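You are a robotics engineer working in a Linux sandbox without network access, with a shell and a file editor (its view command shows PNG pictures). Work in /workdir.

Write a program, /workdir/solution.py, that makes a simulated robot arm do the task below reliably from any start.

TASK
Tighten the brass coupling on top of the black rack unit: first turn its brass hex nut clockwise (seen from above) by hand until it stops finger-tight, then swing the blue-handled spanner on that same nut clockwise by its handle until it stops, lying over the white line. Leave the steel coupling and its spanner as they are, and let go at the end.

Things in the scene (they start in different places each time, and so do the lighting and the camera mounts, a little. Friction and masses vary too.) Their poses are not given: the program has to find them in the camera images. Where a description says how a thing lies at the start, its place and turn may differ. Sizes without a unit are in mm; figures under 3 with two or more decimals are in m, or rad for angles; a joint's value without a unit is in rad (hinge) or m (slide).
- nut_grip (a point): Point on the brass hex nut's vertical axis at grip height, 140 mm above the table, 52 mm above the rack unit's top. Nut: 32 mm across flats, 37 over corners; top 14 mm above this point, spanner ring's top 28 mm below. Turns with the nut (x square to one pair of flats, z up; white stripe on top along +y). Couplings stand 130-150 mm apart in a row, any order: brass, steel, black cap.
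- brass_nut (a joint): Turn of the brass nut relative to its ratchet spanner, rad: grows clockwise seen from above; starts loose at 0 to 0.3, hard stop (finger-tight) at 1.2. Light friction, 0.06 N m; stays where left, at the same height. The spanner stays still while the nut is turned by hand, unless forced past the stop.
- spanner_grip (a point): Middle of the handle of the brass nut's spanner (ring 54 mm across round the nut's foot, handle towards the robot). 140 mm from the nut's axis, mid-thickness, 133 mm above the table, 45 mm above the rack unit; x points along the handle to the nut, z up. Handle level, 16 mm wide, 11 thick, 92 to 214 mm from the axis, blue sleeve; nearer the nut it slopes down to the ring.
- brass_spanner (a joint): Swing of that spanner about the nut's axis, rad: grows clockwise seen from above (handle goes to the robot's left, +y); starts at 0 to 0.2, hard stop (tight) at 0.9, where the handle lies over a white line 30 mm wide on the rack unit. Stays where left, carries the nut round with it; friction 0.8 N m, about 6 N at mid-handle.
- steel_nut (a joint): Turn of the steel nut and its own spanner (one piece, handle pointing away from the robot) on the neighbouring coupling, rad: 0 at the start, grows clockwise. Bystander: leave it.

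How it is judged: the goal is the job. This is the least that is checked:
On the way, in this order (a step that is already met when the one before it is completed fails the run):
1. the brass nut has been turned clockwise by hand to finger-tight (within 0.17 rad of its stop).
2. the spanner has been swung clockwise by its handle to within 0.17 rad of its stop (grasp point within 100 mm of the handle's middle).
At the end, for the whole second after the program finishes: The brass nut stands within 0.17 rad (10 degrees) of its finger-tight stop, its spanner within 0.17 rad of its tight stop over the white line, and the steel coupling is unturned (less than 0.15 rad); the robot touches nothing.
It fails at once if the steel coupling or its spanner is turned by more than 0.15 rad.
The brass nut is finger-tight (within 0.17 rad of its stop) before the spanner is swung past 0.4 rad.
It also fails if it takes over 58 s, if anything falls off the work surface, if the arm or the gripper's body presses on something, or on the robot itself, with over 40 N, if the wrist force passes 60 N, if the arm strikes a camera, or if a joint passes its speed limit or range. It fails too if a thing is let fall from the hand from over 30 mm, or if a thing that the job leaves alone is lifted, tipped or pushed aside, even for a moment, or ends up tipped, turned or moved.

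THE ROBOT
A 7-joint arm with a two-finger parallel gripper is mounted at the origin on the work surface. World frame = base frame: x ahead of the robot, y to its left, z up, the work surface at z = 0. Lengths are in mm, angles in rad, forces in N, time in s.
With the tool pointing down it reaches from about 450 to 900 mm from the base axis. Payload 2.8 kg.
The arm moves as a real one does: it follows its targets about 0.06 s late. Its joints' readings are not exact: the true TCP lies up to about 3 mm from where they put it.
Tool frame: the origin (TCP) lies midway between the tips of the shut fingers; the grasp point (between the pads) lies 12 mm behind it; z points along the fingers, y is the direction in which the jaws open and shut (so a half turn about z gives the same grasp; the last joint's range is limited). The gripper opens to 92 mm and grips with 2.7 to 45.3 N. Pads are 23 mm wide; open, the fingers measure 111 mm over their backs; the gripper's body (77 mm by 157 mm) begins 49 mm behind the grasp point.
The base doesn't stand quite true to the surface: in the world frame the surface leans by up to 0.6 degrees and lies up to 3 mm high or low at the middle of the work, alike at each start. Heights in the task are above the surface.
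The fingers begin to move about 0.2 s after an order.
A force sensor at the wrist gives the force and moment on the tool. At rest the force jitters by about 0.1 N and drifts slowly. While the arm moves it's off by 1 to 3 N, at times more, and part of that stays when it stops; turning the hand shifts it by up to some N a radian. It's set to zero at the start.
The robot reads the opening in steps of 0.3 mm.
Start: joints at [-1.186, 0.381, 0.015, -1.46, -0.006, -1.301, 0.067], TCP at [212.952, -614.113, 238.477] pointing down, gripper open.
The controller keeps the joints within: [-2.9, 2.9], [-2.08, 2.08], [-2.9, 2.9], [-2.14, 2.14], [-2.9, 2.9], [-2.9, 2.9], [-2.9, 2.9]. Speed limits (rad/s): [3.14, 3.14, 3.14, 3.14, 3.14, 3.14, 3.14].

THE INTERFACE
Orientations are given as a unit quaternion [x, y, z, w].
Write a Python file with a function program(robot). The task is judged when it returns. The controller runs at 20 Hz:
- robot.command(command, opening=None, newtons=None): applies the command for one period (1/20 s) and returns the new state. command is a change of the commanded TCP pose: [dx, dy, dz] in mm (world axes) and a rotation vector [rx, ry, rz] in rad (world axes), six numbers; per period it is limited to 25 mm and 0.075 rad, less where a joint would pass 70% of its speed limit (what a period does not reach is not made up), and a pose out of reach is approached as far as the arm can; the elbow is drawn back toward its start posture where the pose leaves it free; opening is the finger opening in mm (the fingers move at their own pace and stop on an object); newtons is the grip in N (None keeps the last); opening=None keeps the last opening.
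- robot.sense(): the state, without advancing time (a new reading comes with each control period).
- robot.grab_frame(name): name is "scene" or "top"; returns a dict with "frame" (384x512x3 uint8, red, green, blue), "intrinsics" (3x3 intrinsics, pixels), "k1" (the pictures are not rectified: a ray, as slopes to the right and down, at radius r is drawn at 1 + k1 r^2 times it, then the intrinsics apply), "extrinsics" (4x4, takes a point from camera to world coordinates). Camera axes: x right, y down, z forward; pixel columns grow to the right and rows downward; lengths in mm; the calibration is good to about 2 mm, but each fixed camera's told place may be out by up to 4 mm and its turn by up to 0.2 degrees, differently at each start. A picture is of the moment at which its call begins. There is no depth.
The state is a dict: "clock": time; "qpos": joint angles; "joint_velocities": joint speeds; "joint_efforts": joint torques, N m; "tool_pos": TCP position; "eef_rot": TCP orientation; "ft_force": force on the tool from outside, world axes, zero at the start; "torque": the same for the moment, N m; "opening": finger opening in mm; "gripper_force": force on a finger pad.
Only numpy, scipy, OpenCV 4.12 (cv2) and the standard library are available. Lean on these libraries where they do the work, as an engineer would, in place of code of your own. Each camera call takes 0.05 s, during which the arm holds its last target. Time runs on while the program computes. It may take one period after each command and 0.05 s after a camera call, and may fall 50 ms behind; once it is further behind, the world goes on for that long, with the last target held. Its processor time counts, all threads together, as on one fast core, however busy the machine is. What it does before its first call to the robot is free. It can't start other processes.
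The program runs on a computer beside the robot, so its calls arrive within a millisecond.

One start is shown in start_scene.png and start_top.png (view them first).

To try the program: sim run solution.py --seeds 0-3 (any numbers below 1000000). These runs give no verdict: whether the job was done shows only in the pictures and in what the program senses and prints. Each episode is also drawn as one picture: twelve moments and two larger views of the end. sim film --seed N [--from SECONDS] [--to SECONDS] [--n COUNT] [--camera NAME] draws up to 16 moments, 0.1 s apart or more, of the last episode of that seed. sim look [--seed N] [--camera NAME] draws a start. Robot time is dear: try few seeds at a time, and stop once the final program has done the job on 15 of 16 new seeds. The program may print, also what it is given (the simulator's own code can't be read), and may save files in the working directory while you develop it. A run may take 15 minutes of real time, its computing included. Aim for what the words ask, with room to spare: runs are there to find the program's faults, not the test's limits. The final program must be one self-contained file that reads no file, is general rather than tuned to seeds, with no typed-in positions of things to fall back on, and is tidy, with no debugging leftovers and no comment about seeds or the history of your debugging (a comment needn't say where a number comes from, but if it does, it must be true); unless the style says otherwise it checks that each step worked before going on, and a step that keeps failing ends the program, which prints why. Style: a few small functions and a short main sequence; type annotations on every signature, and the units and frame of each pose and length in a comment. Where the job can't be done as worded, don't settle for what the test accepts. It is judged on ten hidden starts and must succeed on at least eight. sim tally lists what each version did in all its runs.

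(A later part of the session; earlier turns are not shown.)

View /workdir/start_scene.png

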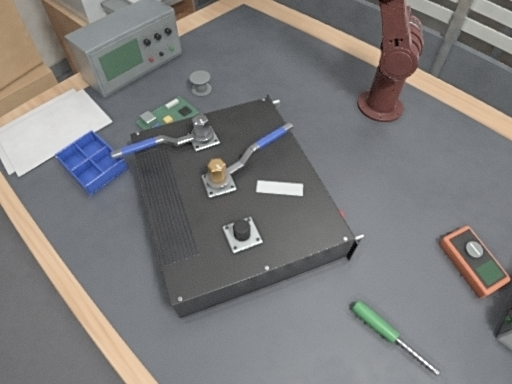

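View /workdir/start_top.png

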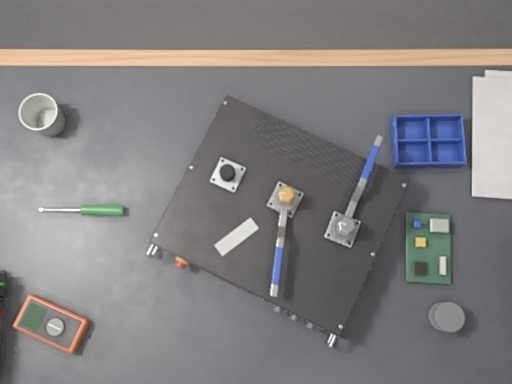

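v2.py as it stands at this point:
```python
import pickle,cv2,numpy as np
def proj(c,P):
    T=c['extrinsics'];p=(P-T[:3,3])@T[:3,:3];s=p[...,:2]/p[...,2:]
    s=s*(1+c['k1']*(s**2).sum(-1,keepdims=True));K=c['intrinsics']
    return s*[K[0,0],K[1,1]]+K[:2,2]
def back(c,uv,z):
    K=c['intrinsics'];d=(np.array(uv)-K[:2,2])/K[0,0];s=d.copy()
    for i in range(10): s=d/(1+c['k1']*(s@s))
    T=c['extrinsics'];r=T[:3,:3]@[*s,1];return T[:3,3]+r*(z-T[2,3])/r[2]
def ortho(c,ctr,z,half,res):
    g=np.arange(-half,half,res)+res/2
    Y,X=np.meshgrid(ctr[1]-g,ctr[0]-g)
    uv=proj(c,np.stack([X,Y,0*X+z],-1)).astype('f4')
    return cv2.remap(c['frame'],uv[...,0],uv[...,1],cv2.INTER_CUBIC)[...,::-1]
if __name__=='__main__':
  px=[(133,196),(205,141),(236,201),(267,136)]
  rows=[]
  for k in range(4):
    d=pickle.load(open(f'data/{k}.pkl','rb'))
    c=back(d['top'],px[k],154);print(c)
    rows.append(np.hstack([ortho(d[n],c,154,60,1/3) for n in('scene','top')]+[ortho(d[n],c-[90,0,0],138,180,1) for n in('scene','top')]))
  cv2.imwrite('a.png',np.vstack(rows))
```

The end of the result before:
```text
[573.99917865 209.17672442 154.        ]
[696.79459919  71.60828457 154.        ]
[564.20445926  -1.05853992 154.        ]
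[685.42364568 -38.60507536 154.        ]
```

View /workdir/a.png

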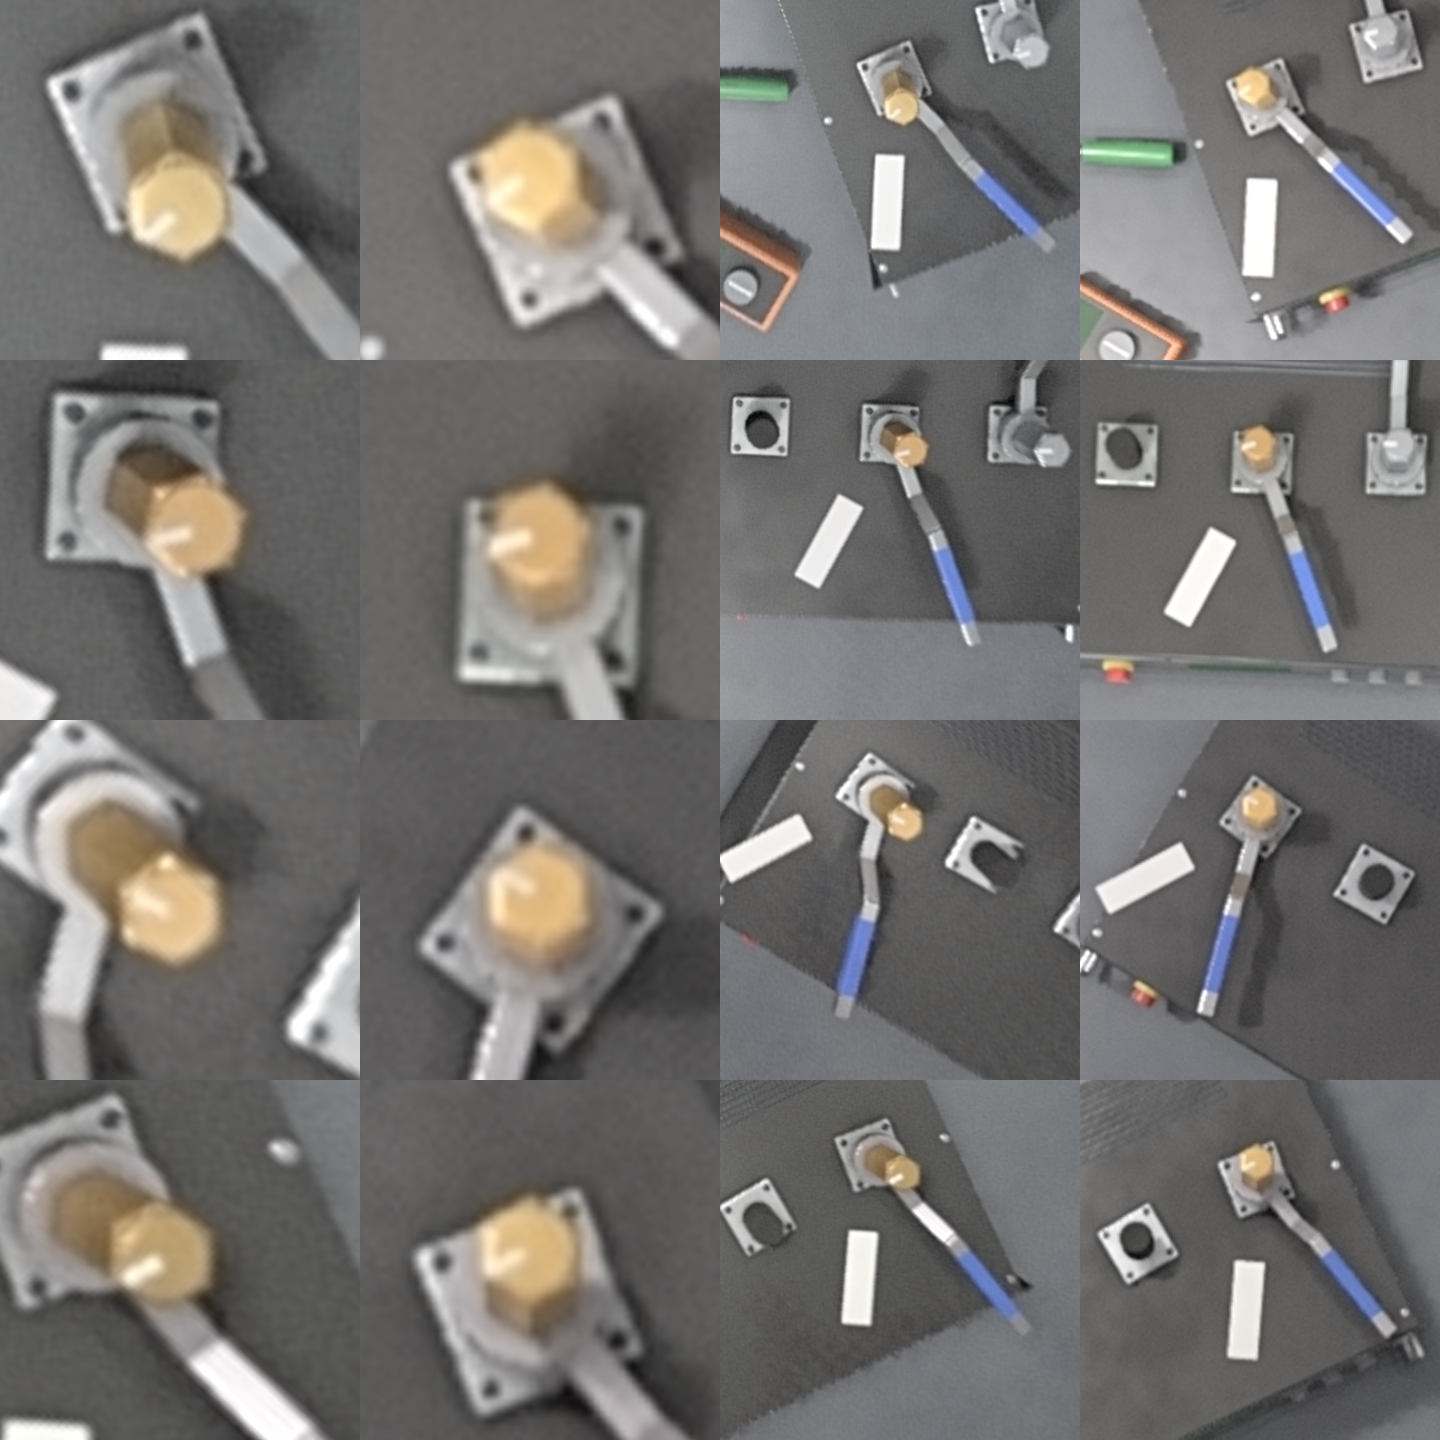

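```bash
cd /workdir; mkdir -p looks; time (for s in $(seq 100 139); do for c in scene top; do f=$(sim look --seed $s --camera $c | sed 's/picture: //'); mv $f looks/${s}_$c.png; done; done); python3 -c "
import cv2,numpy as np
for c in('top','scene'):
  im=[cv2.resize(cv2.imread(f'looks/{s}_{c}.png'),None,fx=.62,fy=.62,interpolation=cv2.INTER_AREA) for s in range(100,140)]
  cv2.imwrite(c+'_all.png',np.vstack([np.hstack(im[i:i+5]) for i in range(0,40,5)]))
"
```

View /workdir/top_all.png

View /workdir/scene_all.png

```text

real	0m53.675s
user	0m1.608s
sys	0m0.414s
```

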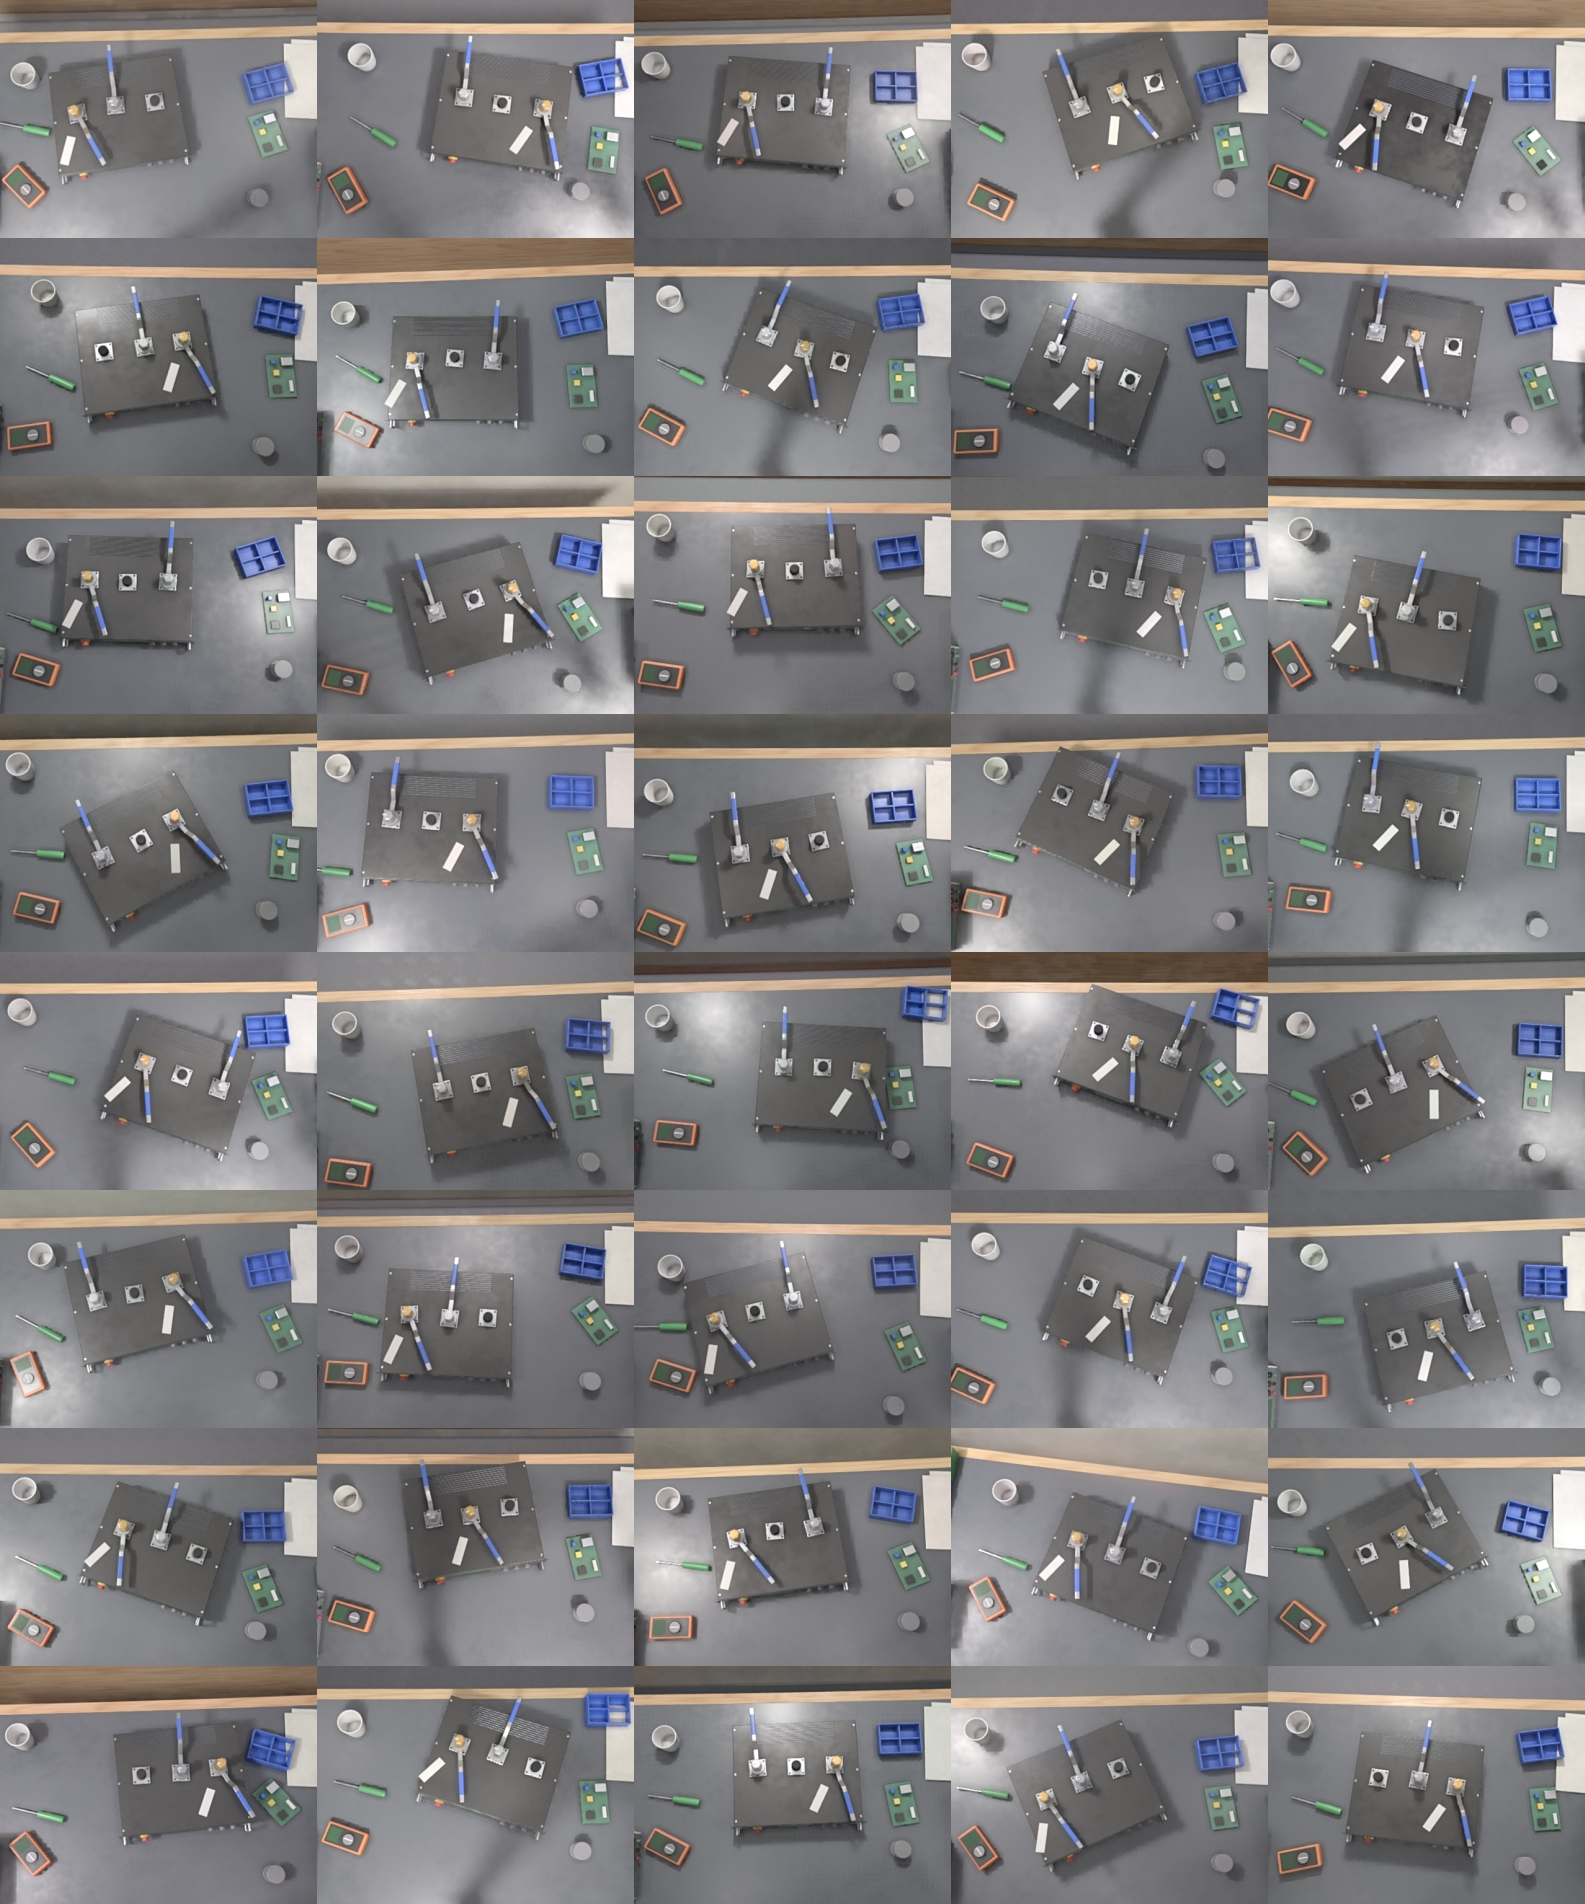

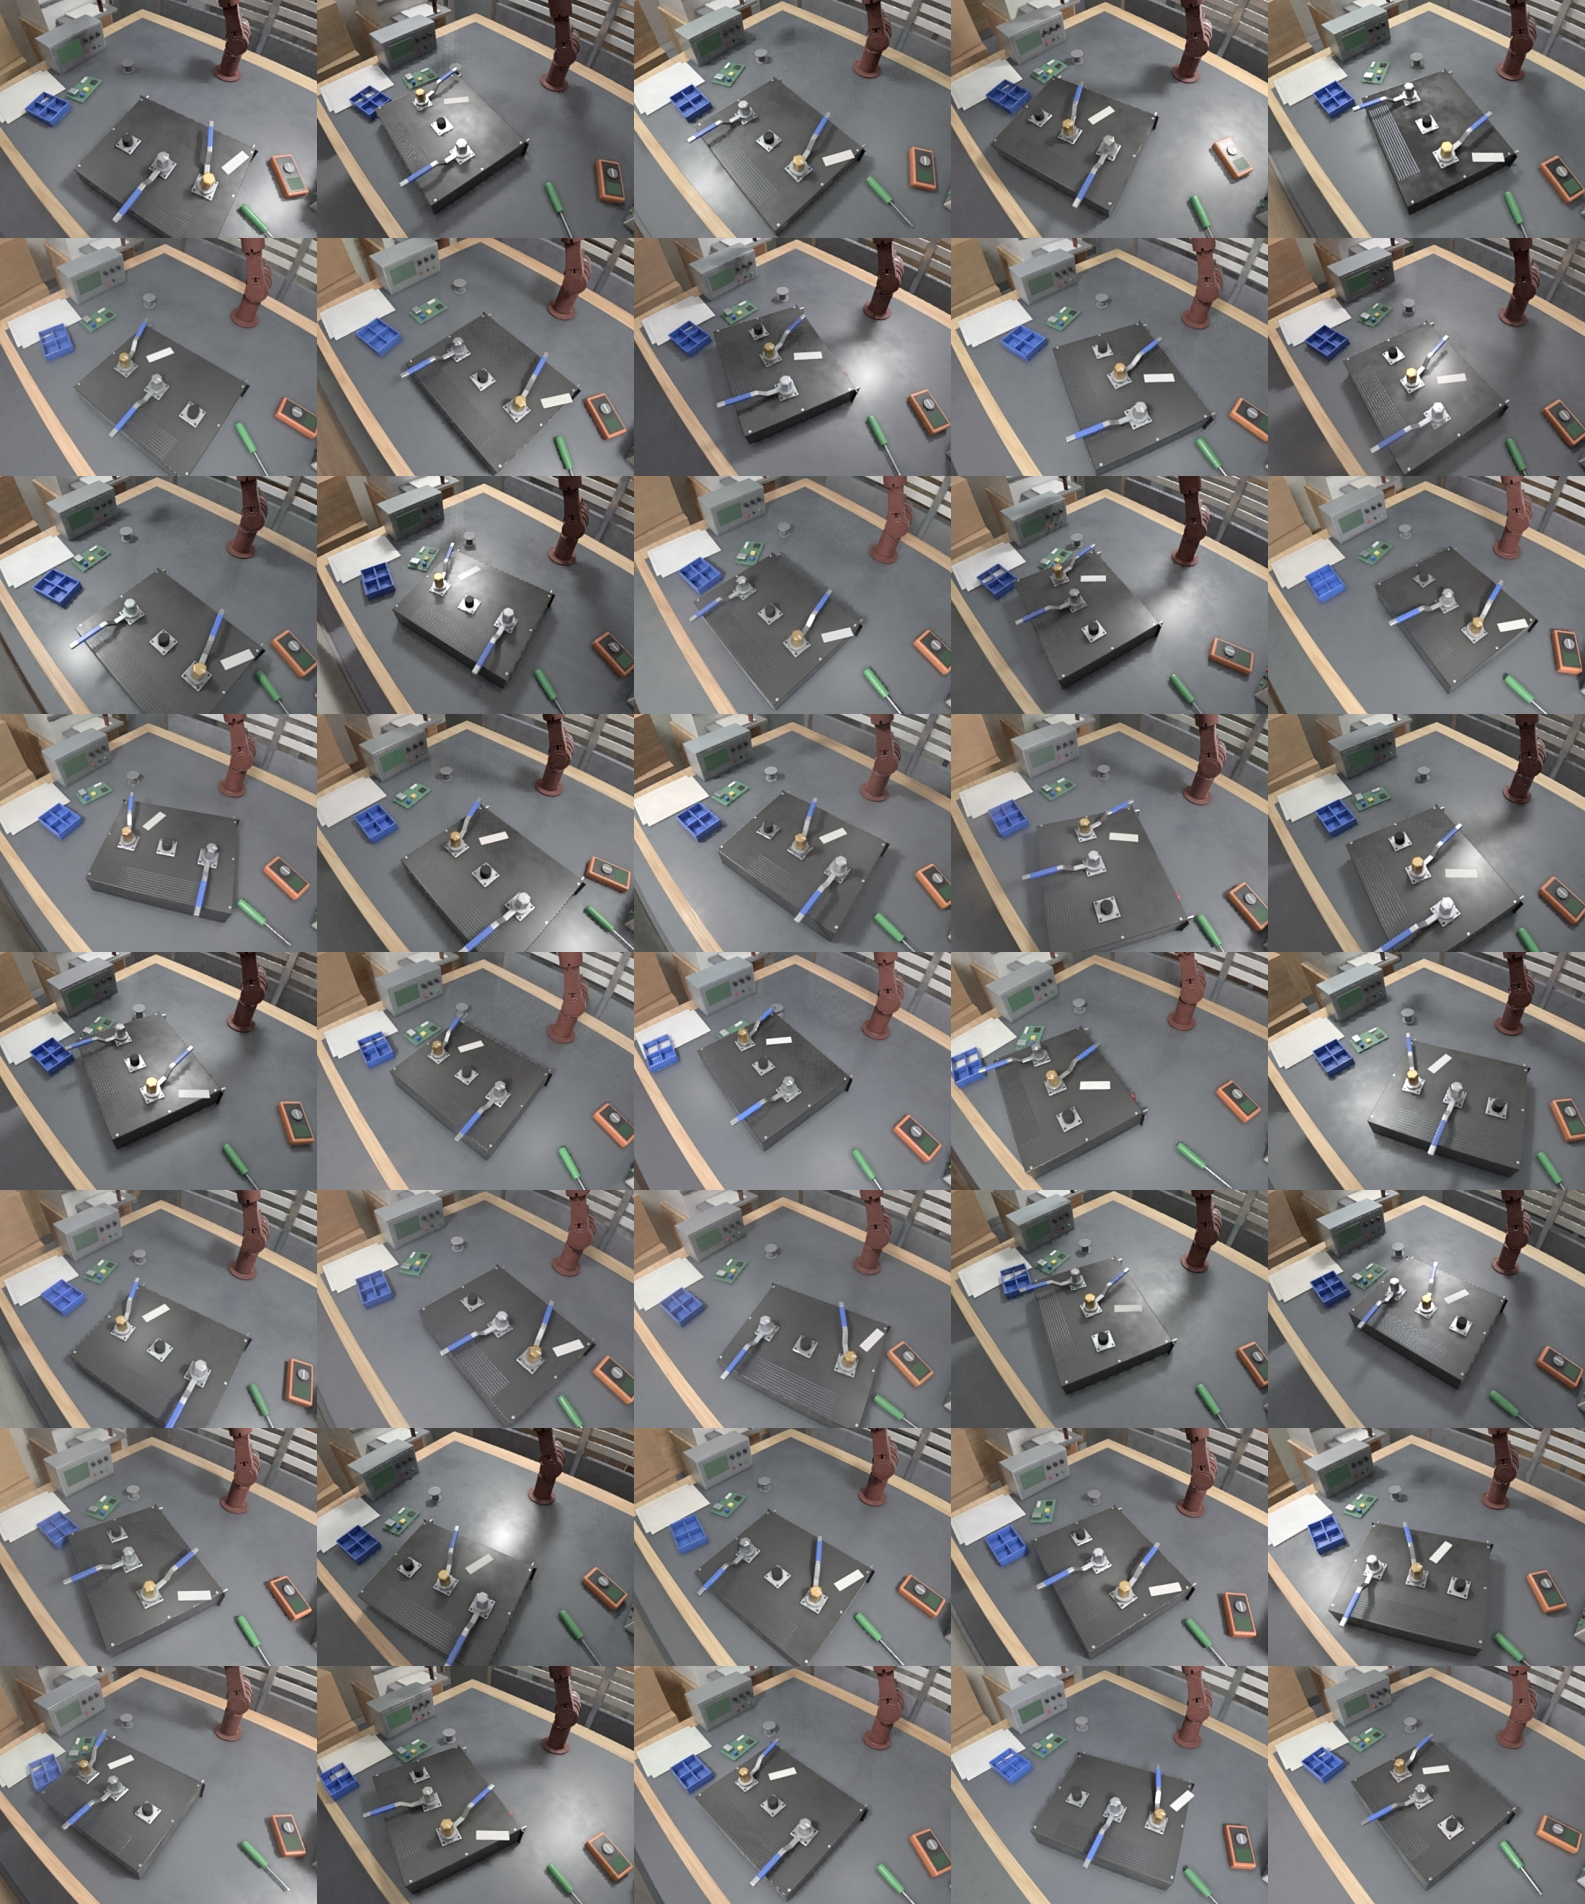

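```bash
cd /workdir; cat > vis.py <<'E'
from typing import Any, NamedTuple

import cv2
import numpy as np
from scipy.spatial.transform import Rotation

Vec = np.ndarray
RACK_Z = 88.0
NUT_MID_Z = 133.0
NUT_TOP_Z = 154.0
HANDLE_TOP_Z = 138.5

class StepFailed(Exception): pass
class View(NamedTuple):
    axis: Vec
    stripe: float
    handle: float
    line: float

def unit(angle): return np.stack([np.cos(angle), np.sin(angle)], axis=-1)
def bearing(xy): return float(np.arctan2(xy[1], xy[0]))
def wrap(a, period=2*np.pi): return (a + period/2) % period - period/2

def sample(shot, xy, z):
    pose = shot["extrinsics"]
    rays = (np.dstack([xy, np.full(xy.shape[:2], z)]) - pose[:3, 3]) @ pose[:3, :3]
    slopes = rays[..., :2] / rays[..., 2:]
    slopes *= 1 + shot["k1"] * np.sum(slopes**2, axis=-1, keepdims=True)
    pixels = slopes @ shot["intrinsics"][:2, :2].T + shot["intrinsics"][:2, 2]
    return cv2.remap(shot["frame"].astype(np.float32), pixels.astype(np.float32), None, cv2.INTER_CUBIC)

def blobs(shot, mask, z):
    count, labels, stats, _ = cv2.connectedComponentsWithStats(mask.astype(np.uint8))
    pose = shot["extrinsics"]
    found = []
    for label in range(1, count):
        if 40 <= stats[label, cv2.CC_STAT_AREA] <= 800:
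            hull = cv2.convexHull(cv2.findNonZero((labels == label).astype(np.uint8))).astype(float)
            slopes = cv2.undistortPoints(hull, shot["intrinsics"], np.array([shot["k1"], 0, 0, 0]))[:, 0]
            rays = np.c_[slopes, np.ones(len(slopes))] @ pose[:3, :3].T
            outline = (pose[:2, 3] + rays[:, :2] * (z - pose[2, 3]) / rays[:, 2:]).astype(np.float32)
            m = cv2.moments(outline)
            width, length = sorted(cv2.minAreaRect(outline)[1])
            found.append((np.array([m["m10"], m["m01"]]) / m["m00"], width, length, 0.5*np.arctan2(2*m["mu11"], m["mu20"]-m["mu02"])))
    return found

def find_coupling(shot):
    red, green, blue = cv2.split(shot["frame"].astype(np.float32))
    brass = (red - blue > 0.25 * red + 8) & (green - blue > 0.35 * (red - blue))
    sleeve = blue - np.maximum(red, green) > 0.15 * blue + 8
    nuts = [b for b in blobs(shot, brass, NUT_MID_Z) if 24 < b[1] and b[2] < 60]
    sleeves = [b for b in blobs(shot, sleeve, HANDLE_TOP_Z) if b[1] < 26 and 55 < b[2] < 110]
    pairs = [(n, s) for n in nuts for s in sleeves
             if 130 < np.linalg.norm(s[0]-n[0]) < 175 and abs(wrap(bearing(s[0]-n[0]) - s[3], np.pi)) < 0.15]
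    if len(pairs) != 1: raise StepFailed(f"{len(pairs)} {nuts} {sleeves}")
    return pairs[0]

def strip(shot, centre, angles, radii, offset, z):
    xy = centre + unit(angles)[:, None] * radii[:, None] + offset * unit(angles + np.pi/2)[:, None]
    return sample(shot, xy, z)[..., 2].mean(axis=1)

def look(shot):
    n, s = find_coupling(shot)
    axis = n[0]; handle = bearing(s[0]-axis)
    angles = np.arange(-np.pi, np.pi, 0.02)
    best=[]
    for dx in np.arange(-3,3.1,.75):
      for dy in np.arange(-3,3.1,.75):
        c=axis+[dx,dy]; r=np.arange(3,13.,1.5)
        sc=strip(shot,c,angles,r,0,NUT_TOP_Z)-(strip(shot,c,angles,r,4.5,NUT_TOP_Z)+strip(shot,c,angles,r,-4.5,NUT_TOP_Z))/2
        best.append((sc.max(),angles[sc.argmax()],dx,dy))
    b=max(best)
    sc=strip(shot,axis,angles,r,0,NUT_TOP_Z); a0=angles[sc.argmax()]
    an=handle-np.arange(-.3,1.2,.005)
    sc=sum(strip(shot,axis,an,np.arange(105,175,5.),o,RACK_Z) for o in np.arange(-15,15.1,2.5))
    return View(axis,b[1],handle,an[sc.argmax()]),b,a0,n,s
E
cat > tv.py <<'E'
import pickle,cv2,numpy as np,glob
from vis import *
from v2 import ortho
base=pickle.load(open('data/0.pkl','rb'))['top']
shots=[pickle.load(open(f'data/{k}.pkl','rb'))['top'] for k in range(4)]
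for f in sorted(glob.glob('looks/*_top.png')):
    shots.append(dict(base,frame=cv2.imread(f)[...,::-1].copy()))
T=[]
for i,s in enumerate(shots):
    try: v,b,a0,n,sl=look(s)
    except StepFailed as e: print(i,e);continue
    print(i,v.axis.round(),'q %.2f q0 %.2f'%(wrap(v.handle-np.pi/2-v.stripe),wrap(v.handle-np.pi/2-a0)),'swing %.2f'%(v.handle-v.line),np.round(b,1),'nut %.0f %.0f sl %.0f %.0f d %.0f'%(n[1],n[2],sl[1],sl[2],np.linalg.norm(sl[0]-n[0])),'r %.0f'%np.linalg.norm(v.axis+140*unit(v.handle)))
    im=ortho(s,v.axis,154,30,1/3).copy()
    P=lambda d:(int(round((89.5-3*d[1])*16)),int(round((89.5-3*d[0])*16)))
    for k in range(6): cv2.line(im,P(18.5*unit(v.stripe+k*np.pi/3)),P(18.5*unit(v.stripe+(k+1)*np.pi/3)),(255,0,0),1,16,4)
    cv2.line(im,P([0,0]),P(25*unit(v.stripe)),(0,0,255),1,16,4)
    T.append(im)
T=T[:48]
while len(T)%8:T.append(T[0]*0)
cv2.imwrite('a.png',np.vstack([np.hstack(T[i:i+8]) for i in range(0,len(T),8)]))
E
python3 tv.py
```

View /workdir/a.png

```text
0 [579. 214.] q 0.10 q0 -0.16 swing 0.83 [37.3  2.3 -3.   0. ] nut 28 40 sl 19 78 d 154 r 494
1 [703.  72.] q -0.12 q0 -0.36 swing 0.83 [62.3  2.  -3.   2.2] nut 31 41 sl 22 78 d 155 r 571
2 [567.  -3.] q 0.20 q0 0.04 swing 0.82 [34.7  1.1 -0.8  1.5] nut 30 34 sl 22 78 d 152 r 434
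3 [693. -36.] q 0.15 q0 -0.13 swing 0.74 [43.   2.1 -3.   0. ] nut 28 41 sl 22 78 d 154 r 594
4 [618. 243.] q 0.16 q0 -0.14 swing 0.74 [54.5  1.9 -3.   0.8] nut 31 42 sl 20 76 d 151 r 526
5 [ 633. -285.] q 0.06 q0 -0.24 swing 0.74 [40.7  1.6 -3.   3. ] nut 34 36 sl 21 78 d 155 r 578
6 [667. 117.] q 0.20 q0 -0.12 swing 0.75 [32.3  1.6 -3.   3. ] nut 30 36 sl 19 74 d 150 r 538
7 [692. -74.] q 0.03 q0 -0.11 swing 0.74 [43.6  2.2 -3.   3. ] nut 29 43 sl 20 75 d 153 r 600
8 [630. 119.] q 0.11 q0 -0.07 swing 0.75 [50.4  1.4 -1.5  3. ] nut 32 35 sl 24 79 d 152 r 506
9 [ 655. -131.] q 2.73 q0 -0.03 swing 0.76 [42.2 -0.7  3.  -3. ] nut 28 39 sl 22 77 d 152 r 562
10 [585. 170.] q -0.17 q0 -0.03 swing 0.79 [22.1  2.   0.   3. ] nut 26 33 sl 19 74 d 148 r 469
11 [626. -88.] q -0.05 q0 -0.35 swing 0.86 [65.7  1.8 -3.   3. ] nut 25 35 sl 21 74 d 150 r 500
12 [558.  14.] q 0.16 q0 0.38 swing 0.74 [13.6  1.4  2.2  3. ] nut 27 32 sl 22 77 d 151 r 418
13 [665.  -8.] q -0.15 q0 -0.43 swing 0.80 [50.1  1.9 -3.   3. ] nut 28 35 sl 23 77 d 155 r 527
14 [655. 201.] q 0.14 q0 -0.04 swing 0.75 [43.4  1.8 -2.2  3. ] nut 28 38 sl 22 78 d 153 r 545
15 [ 611. -170.] q 0.05 q0 -0.11 swing 0.73 [65.8  2.2 -3.   2.2] nut 29 34 sl 23 76 d 148 r 559
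16 [692.  88.] q 2.15 q0 0.23 swing 0.74 [34.2 -0.3  3.  -3. ] nut 28 43 sl 21 77 d 152 r 559
17 [ 591. -273.] q 0.15 q0 -0.13 swing 0.83 [45.9  1.5 -2.2  3. ] nut 28 40 sl 20 76 d 150 r 533
18 [558. 161.] q 0.42 q0 0.14 swing 0.83 [31.4  1.3 -2.2  0.8] nut 29 30 sl 21 77 d 154 r 442
19 [ 642. -100.] q 3.06 q0 0.34 swing 0.71 [21.6 -0.8  3.  -3. ] nut 28 37 sl 22 79 d 152 r 571
20 [635. -33.] q 0.01 q0 -0.25 swing 0.85 [54.   1.9 -3.   2.2] nut 28 35 sl 23 80 d 155 r 511
21 [546.  -1.] q 0.14 q0 -0.08 swing 0.80 [39.2  1.9 -3.   1.5] nut 29 34 sl 21 76 d 151 r 428
22 [ 627. -131.] q 0.06 q0 -0.32 swing 0.71 [60.   1.4 -3.   3. ] nut 27 39 sl 21 76 d 154 r 502
23 [683.   9.] q -0.11 q0 -0.41 swing 0.82 [72.2  1.8 -3.   3. ] nut 26 38 sl 23 79 d 155 r 544
24 [627.   2.] q -0.14 q0 -0.46 swing 0.86 [66.6  1.8 -3.   3. ] nut 25 35 sl 22 75 d 151 r 487
25 [ 579. -203.] q 0.03 q0 0.03 swing 0.76 [58.1  2.  -1.5  3. ] nut 27 33 sl 23 77 d 149 r 526
26 [ 594. -289.] q 0.06 q0 -0.14 swing 0.86 [47.3  1.8 -3.   3. ] nut 32 32 sl 23 76 d 149 r 561
27 [ 690. -131.] q 0.12 q0 0.00 swing 0.79 [28.   1.4 -0.8  3. ] nut 29 42 sl 22 75 d 150 r 564
28 [615. -69.] q 0.03 q0 -0.01 swing 0.86 [58.6  2.4 -3.   3. ] nut 29 32 sl 22 77 d 151 r 552
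29 [695. -97.] q -0.13 q0 -0.25 swing 0.74 [54.7  2.3 -3.   1.5] nut 26 36 sl 24 79 d 152 r 605
30 [578. 189.] q 0.29 q0 0.07 swing 0.80 [39.8  1.7 -2.2  0.8] nut 27 35 sl 21 75 d 150 r 468
31 [556. 222.] q 0.10 q0 -0.22 swing 0.82 [62.1  2.2 -3.  -0.8] nut 28 37 sl 21 75 d 153 r 469
32 [624. -96.] q -0.18 q0 -0.50 swing 0.82 [38.7  1.8 -3.   3. ] nut 28 37 sl 21 75 d 152 r 496
33 [528. -71.] q -0.04 q0 -0.18 swing 0.84 [74.6  2.2 -3.   2.2] nut 27 28 sl 21 77 d 149 r 438
34 [665.  76.] q 0.06 q0 -0.22 swing 0.74 [39.2  1.5 -2.2  1.5] nut 26 38 sl 19 74 d 149 r 532
35 [715. -26.] q -0.18 q0 -0.42 swing 0.78 [53.7  2.3 -3.   0.8] nut 28 43 sl 21 76 d 152 r 600
36 [632. 154.] q -2.96 q0 0.04 swing 0.88 [33.  -1.1  3.  -3. ] nut 30 40 sl 21 75 d 152 r 526
37 [622.  67.] q -0.06 q0 -0.22 swing 0.76 [41.9  1.6 -1.5  2.2] nut 27 35 sl 21 74 d 149 r 486
38 [635.  43.] q -0.02 q0 -0.24 swing 0.86 [74.   2.5 -3.   0. ] nut 30 33 sl 22 77 d 151 r 556
39 [ 662. -260.] q 0.14 q0 -0.04 swing 0.82 [46.2  1.9 -3.   3. ] nut 34 40 sl 25 79 d 149 r 626
40 [748.  10.] q 0.03 q0 -0.33 swing 0.85 [66.9  1.6 -3.   3. ] nut 30 46 sl 22 78 d 157 r 608
41 [ 669. -196.] q 2.85 q0 -0.09 swing 0.68 [30.4 -1.1  3.  -3. ] nut 28 41 sl 22 76 d 150 r 579
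42 [546. 177.] q 0.30 q0 0.02 swing 0.74 [38.3  1.9 -3.   0.8] nut 30 32 sl 22 77 d 151 r 445
43 [ 587. -150.] q 0.04 q0 -0.04 swing 0.80 [43.1  1.7 -1.5  3. ] nut 29 35 sl 23 77 d 148 r 480
```

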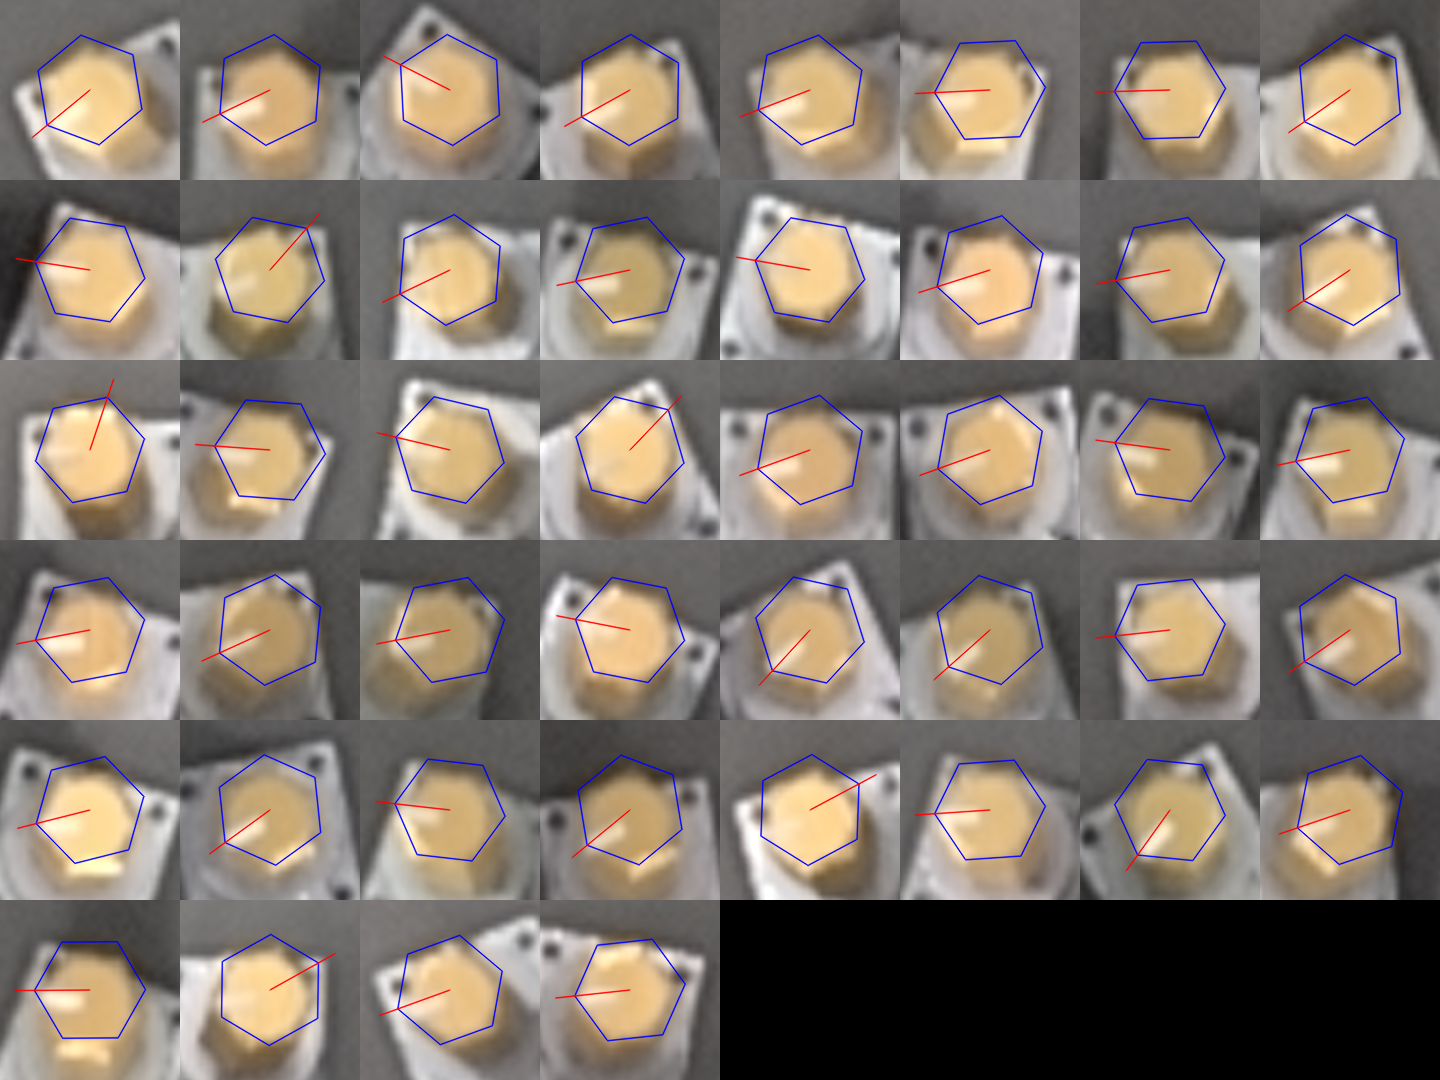

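```bash
cd /workdir; cat > tv2.py <<'E'
import pickle,cv2,numpy as np,glob
from vis import *
base=pickle.load(open('data/0.pkl','rb'))['top']
shots=[pickle.load(open(f'data/{k}.pkl','rb'))['top'] for k in range(4)]
for f in sorted(glob.glob('looks/*_top.png')):
    shots.append(dict(base,frame=cv2.imread(f)[...,::-1].copy()))
for a,b in [(.25,8),(.2,8),(.2,4),(.16,8),(.16,4),(.12,8),(.1,12),(0,30),(0,40)]:
  o=[]
  for s in shots:
    n,sl=find_coupling(s)
    red, green, blue = cv2.split(s["frame"].astype(np.float32))
    m=(red-blue>a*red+b)&(green-blue>.3*(red-blue))
    n=min(blobs(s,m,133),key=lambda x:np.linalg.norm(x[0]-n[0]))
    d=n[0]-sl[0];o.append([np.linalg.norm(d),152*wrap(bearing(d)-sl[3],np.pi),n[1],n[2]])
  o=np.array(o);print(a,b,o.mean(0).round(1),o.std(0).round(1),o.min(0).round(),o.max(0).round())
E
python3 tv2.py
```

```text
0.25 8 [151.6  -1.9  28.5  36.8] [2.2 2.1 2.  3.9] [148.  -6.  25.  28.] [157.   2.  34.  46.]
0.2 8 [151.5  -1.7  31.5  40.3] [2.1 2.1 1.9 4.1] [147.  -6.  28.  33.] [156.   2.  35.  48.]
0.2 4 [151.5  -1.6  33.1  41.8] [2.2 2.  2.1 3.8] [147.  -5.  30.  34.] [156.   2.  39.  50.]
0.16 8 [151.4  -1.5  33.4  42.4] [2.1 1.9 1.9 3.5] [147.  -5.  30.  36.] [155.   2.  38.  49.]
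0.16 4 [151.3  -1.4  34.6  44.3] [2.1 2.  2.3 3.9] [147.  -5.  31.  36.] [156.   2.  41.  51.]
0.12 8 [151.2  -1.3  35.   44.6] [2.1 1.9 2.3 3.7] [147.  -5.  31.  36.] [155.   2.  41.  52.]
0.1 12 [151.2  -1.3  34.8  43.6] [2.1 2.  2.2 3.6] [147.  -5.  31.  36.] [155.   2.  41.  50.]
0 30 [151.2  -1.3  34.3  41.4] [2.2 2.1 2.  3.3] [146.  -5.  30.  36.] [155.   3.  38.  49.]
0 40 [151.5  -1.5  31.7  37.4] [2.1 2.3 2.  3.3] [147.  -6.  28.  32.] [155.   3.  37.  45.]
```

```bash
cd /workdir; cat > solution.py <<'E'
"""Tighten the brass coupling: turn its nut finger-tight, then swing its spanner to the stop.

Positions are in the world (base) frame in mm. Angles are in rad about the world z axis,
counter-clockwise seen from above. Forces are in N and moments in N m, in world axes.
"""
from typing import Any, Callable, NamedTuple

import cv2
import numpy as np
from scipy.spatial.transform import Rotation

Vec = np.ndarray

# Heights above the table, mm.
RACK_Z = 88.0
NUT_MID_Z = 133.0
NUT_GRIP_Z = 140.0
HANDLE_GRIP_Z = 133.0
HANDLE_TOP_Z = 138.5
HOVER_Z = 200.0
TRAVEL_Z = 250.0

PAD_SETBACK = 12.0
NUT_WIDTH = 32.0
HANDLE_WIDTH = 16.0
HANDLE_RADIUS = 140.0
NUT_STOP = 1.2
PERIOD = 0.05
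COMPLIANCE = 0.02


class StepFailed(Exception):
    """A step did not have the effect it should have."""


class Blob(NamedTuple):
    centre: Vec
    width: float
    length: float
    heading: float


def unit(angle: Any) -> Vec:
    return np.stack([np.cos(angle), np.sin(angle)], axis=-1)


def bearing(xy: Vec) -> float:
    return float(np.arctan2(xy[1], xy[0]))


def wrap(angle: float, period: float = 2 * np.pi) -> float:
    return (angle + period / 2) % period - period / 2


def find_blobs(shot: dict, mask: Vec, z: float) -> list[Blob]:
    count, labels, stats, _ = cv2.connectedComponentsWithStats(mask.astype(np.uint8))
    pose, blobs = shot["extrinsics"], []
    for label in range(1, count):
        if not 60 <= stats[label, cv2.CC_STAT_AREA] <= 800:
            continue
        hull = cv2.convexHull(cv2.findNonZero((labels == label).astype(np.uint8))).astype(float)
        slopes = cv2.undistortPoints(hull, shot["intrinsics"], np.array([shot["k1"], 0, 0, 0]))[:, 0]
        rays = np.c_[slopes, np.ones(len(slopes))] @ pose[:3, :3].T
        outline = (pose[:2, 3] + rays[:, :2] * (z - pose[2, 3]) / rays[:, 2:]).astype(np.float32)
        m = cv2.moments(outline)
        if m["m00"] > 0:
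            blobs.append(Blob(np.array([m["m10"], m["m01"]]) / m["m00"], *sorted(cv2.minAreaRect(outline)[1]),
                              np.arctan2(2 * m["mu11"], m["mu20"] - m["mu02"]) / 2))
    return blobs


def find_coupling(shot: dict) -> tuple[Vec, float]:
    red, green, blue = cv2.split(shot["frame"].astype(np.float32))
    brass = (red - blue > 0.16 * red + 8) & (green - blue > 0.3 * (red - blue))
    plastic = blue - np.maximum(red, green) > 0.15 * blue + 8
    nuts = [b for b in find_blobs(shot, brass, NUT_MID_Z) if b.width > 24 and b.length < 65]
    sleeves = [b for b in find_blobs(shot, plastic, HANDLE_TOP_Z) if b.width < 32 and 55 < b.length < 110]
    pairs = [(nut.centre, bearing(sleeve.centre - nut.centre)) for nut in nuts for sleeve in sleeves
             if 130 < np.linalg.norm(sleeve.centre - nut.centre) < 175
             and abs(wrap(bearing(sleeve.centre - nut.centre) - sleeve.heading, np.pi)) < 0.15]
    if len(pairs) != 1:
        raise StepFailed(f"saw {len(pairs)} brass nuts with a blue handle instead of one")
    return pairs[0]


def find_line(shot: dict, axis: Vec, handle: float) -> float:
    angles = handle - np.arange(0.4, 1.2, 0.005)
    along, across = (g.ravel()[:, None] for g in np.meshgrid(np.arange(105, 175, 5), np.arange(-15, 16, 3)))
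    xy = axis + unit(angles)[:, None] * along + unit(angles + np.pi / 2)[:, None] * across
    to_camera = np.linalg.inv(shot["extrinsics"])
    pixels, _ = cv2.projectPoints(np.insert(xy.reshape(-1, 2), 2, RACK_Z, axis=1), cv2.Rodrigues(to_camera[:3, :3])[0],
                                  to_camera[:3, 3], shot["intrinsics"], np.array([shot["k1"], 0, 0, 0]))
    patches = cv2.remap(shot["frame"], pixels.reshape(xy.shape).astype(np.float32), None, cv2.INTER_LINEAR)
    return float(angles[np.argmax(patches.mean(axis=(1, 2)))])


class Arm:
    def __init__(self, robot: Any) -> None:
        self.robot = robot
        self.state = robot.sense()
        self.target = self.pose()
        self.attitude = Rotation.from_quat(self.state["eef_rot"])
        self.zero = np.zeros(4)

    def pose(self) -> Vec:
        return np.r_[self.state["tool_pos"], bearing(Rotation.from_quat(self.state["eef_rot"]).apply([1, 0, 0]))]

    def load(self) -> Vec:
        return np.r_[self.state["ft_force"], self.state["torque"][2]] - self.zero

    def step(self, target: Vec, opening: float | None = None, newtons: float | None = None) -> None:
        attitude = Rotation.from_euler("xz", [np.pi, target[3]])
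        change = np.r_[target[:3] - self.target[:3], (attitude * self.attitude.inv()).as_rotvec()]
        self.state = self.robot.command(change, opening, newtons)
        self.target, self.attitude = target, attitude

    def wait(self, seconds: float) -> None:
        for _ in range(round(seconds / PERIOD)):
            self.step(self.target)

    def tare(self) -> None:
        loads = []
        for _ in range(4):
            self.step(self.target)
            loads.append(self.load())
        self.zero += np.mean(loads, axis=0)

    def move(self, goal: Vec, speed: float, opening: float | None = None, guard: float = np.inf) -> None:
        start = self.target
        seconds = 1.5 * max(np.linalg.norm(goal[:3] - start[:3]) / speed, abs(goal[3] - start[3]) / 1.3, 0.25)
        ends = np.array([[np.hypot(*p[:2]), bearing(p), p[2], p[3]] for p in (start, goal)])
        for t in np.linspace(0, 1, int(seconds / PERIOD) + 2)[1:]:
            radius, angle, z, yaw = ends[0] + (ends[1] - ends[0]) * t * t * (3 - 2 * t)
            self.step(np.r_[radius * unit(angle), z, yaw], opening)
            if np.linalg.norm(self.load()[:3]) > guard:
                raise StepFailed("the hand met something on its way")

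    def give(self) -> Vec:
        return np.r_[np.clip(COMPLIANCE * self.load()[:3], -0.5, 0.5), 0]


def pinch(arm: Arm, width: float, newtons: float) -> None:
    arm.wait(0.2)
    arm.tare()
    for _ in range(50):
        jaws = np.r_[unit(arm.target[3] + np.pi / 2), 0, 0]
        arm.step(arm.target + jaws * (arm.give() @ jaws), 0, newtons)
    print('pinch', arm.pose().round(2), arm.state['opening'], arm.load().round(2))


def release(arm: Arm, opening: float) -> None:
    for _ in range(20):
        arm.step(arm.target, opening)
        if arm.state["opening"] > opening - 3:
            return


def turn(arm: Arm, axis: Vec, reach: float, rate: float, limit: float) -> Vec:
    start = arm.target[3]
    n = 0
    while start - arm.target[3] < reach:
        n += 1
        d = -rate * PERIOD * min(1, n / 8)
        give = arm.give()
        axis = axis + give[:2]
        spin = Rotation.from_euler("z", d).as_matrix()[:2, :2]
        arm.step(np.r_[axis + spin @ (arm.target[:2] + give[:2] - axis), arm.target[2] + give[2], arm.target[3] + d])
        lever, load = (arm.pose()[:2] - axis) / 1000, arm.load()
        if load[3] + lever[0] * load[1] - lever[1] * load[0] > limit:
            break
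    print('turn', start - arm.target[3], arm.pose().round(2), arm.state['opening'], arm.load().round(2))
    return axis


def program(robot: Any) -> None:
    shot = robot.grab_frame("top")
    axis, handle = find_coupling(shot)
    line = find_line(shot, axis, handle)
    arm = Arm(robot)
    print(axis, handle, wrap(handle - line))
    yaw = handle - np.pi / 2 - 0.15
    yaw = bearing(axis) + 0.6 + wrap(yaw - bearing(axis) - 0.6, np.pi / 3)
    arm.move(np.r_[axis, HOVER_Z, yaw - np.pi / 3], 400, 70)
    arm.wait(0.3); arm.tare()
    arm.move(np.r_[axis, NUT_GRIP_Z - PAD_SETBACK, yaw - np.pi / 3], 120, guard=12)
    pinch(arm, NUT_WIDTH, 15)
    release(arm, 60)
    arm.move(np.r_[arm.target[:3], yaw], 100)
    pinch(arm, NUT_WIDTH, 15)
    arm.step(arm.target, 0, 35); arm.wait(0.4)
    axis = turn(arm, arm.target[:2], 1.45, 0.3, 0.35)
    print('nut', wrap(handle - np.pi / 2 - arm.pose()[3] - 1.2, np.pi / 3) + 1.2)
    release(arm, 60)
    arm.move(np.r_[arm.target[:2], HOVER_Z, arm.target[3]], 200)
    grip, yaw = axis + HANDLE_RADIUS * unit(handle), wrap(handle + np.pi)
    arm.move(np.r_[grip, HOVER_Z, yaw], 300, 50)
    arm.wait(0.3); arm.tare()
    arm.move(np.r_[grip, HANDLE_GRIP_Z - PAD_SETBACK, yaw], 120, guard=12)
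    print(arm.target - arm.pose(), arm.state['qpos'])
    pinch(arm, HANDLE_WIDTH, 30)
    turn(arm, axis, wrap(handle - line) + 0.1, 0.2, 2.2)
    release(arm, 50)
    arm.move(np.r_[arm.target[:2], TRAVEL_Z, arm.target[3]], 200)
    arm.move(np.r_[600 * unit(bearing(axis) - 0.8), TRAVEL_Z, bearing(axis) - 0.8], 400)
    print('left', wrap(find_coupling(robot.grab_frame("top"))[1] - line))
E
cat > wrap.txt <<'E'

_program = program
def program(robot):
    import pickle, os
    class P:
        def __init__(s): s.log=[]; s.shots=[]
        def sense(s): return robot.sense()
        def grab_frame(s,n):
            f=robot.grab_frame(n); s.shots.append(f); return f
        def command(s,c,opening=None,newtons=None):
            st=robot.command(c,opening,newtons); s.log.append(dict(st,cmd=np.array(c),o=opening,n=newtons)); return st
    p=P()
    try: _program(p)
    finally:
        p.grab_frame('top'); p.grab_frame('scene')
        k=len(os.listdir('logs')); pickle.dump((p.log,p.shots),open(f'logs/{k}.pkl','wb')); print('log',k)
E
mkdir -p logs; cat solution.py wrap.txt > dev.py; sim run dev.py --seeds 2; python3 -c "import matplotlib"
```

```text
seed 2: ran (31.5 s)
  peaks (forces smoothed over 0.04 s; joint_speed as a share of its limit): {'wrist_N': 17.64, 'joint_speed': 0.44}
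  printed:
    [566.70555144  -1.55822151] 2.8795451440908897 0.8200000000000003
    pinch [560.3   -6.37 129.32  -0.94] 32.256 [-5.05 -0.44  3.61 -0.03]
    pinch [ 5.5925e+02 -2.8700e+00  1.2932e+02  1.1000e-01] 31.919999999999998 [-4.38  2.63  2.    0.02]
    turn 1.0725000000000007 [558.66  -3.86 129.4   -0.94] 31.919999999999998 [ 0.04 -3.1   0.48  0.54]
    nut 1.2009962598446133
    [ 2.98906602e+00  1.86325589e+00 -2.01488311e+00  2.24679953e-03] [ 0.29505448  0.07465723 -0.12537923 -2.11205789  0.00641429 -0.95560698
      0.43061539]
    pinch [ 4.2377e+02  3.3180e+01  1.2224e+02 -2.7000e-01] 15.792 [ 0.14  0.39 -0.89 -0.22]
    turn 0.8750000000000007 [493.21 119.24 123.18  -1.13] 16.128 [-13.28   0.68   8.72   0.88]
    left 0.001351655074560476
    log 0
seed 2 drawn, picture: /workdir/pics/film_5_2.png
1 run
Traceback (most recent call last):
  File "<string>", line 1, in <module>
    import matplotlib
ModuleNotFoundError: No module named 'matplotlib'
```

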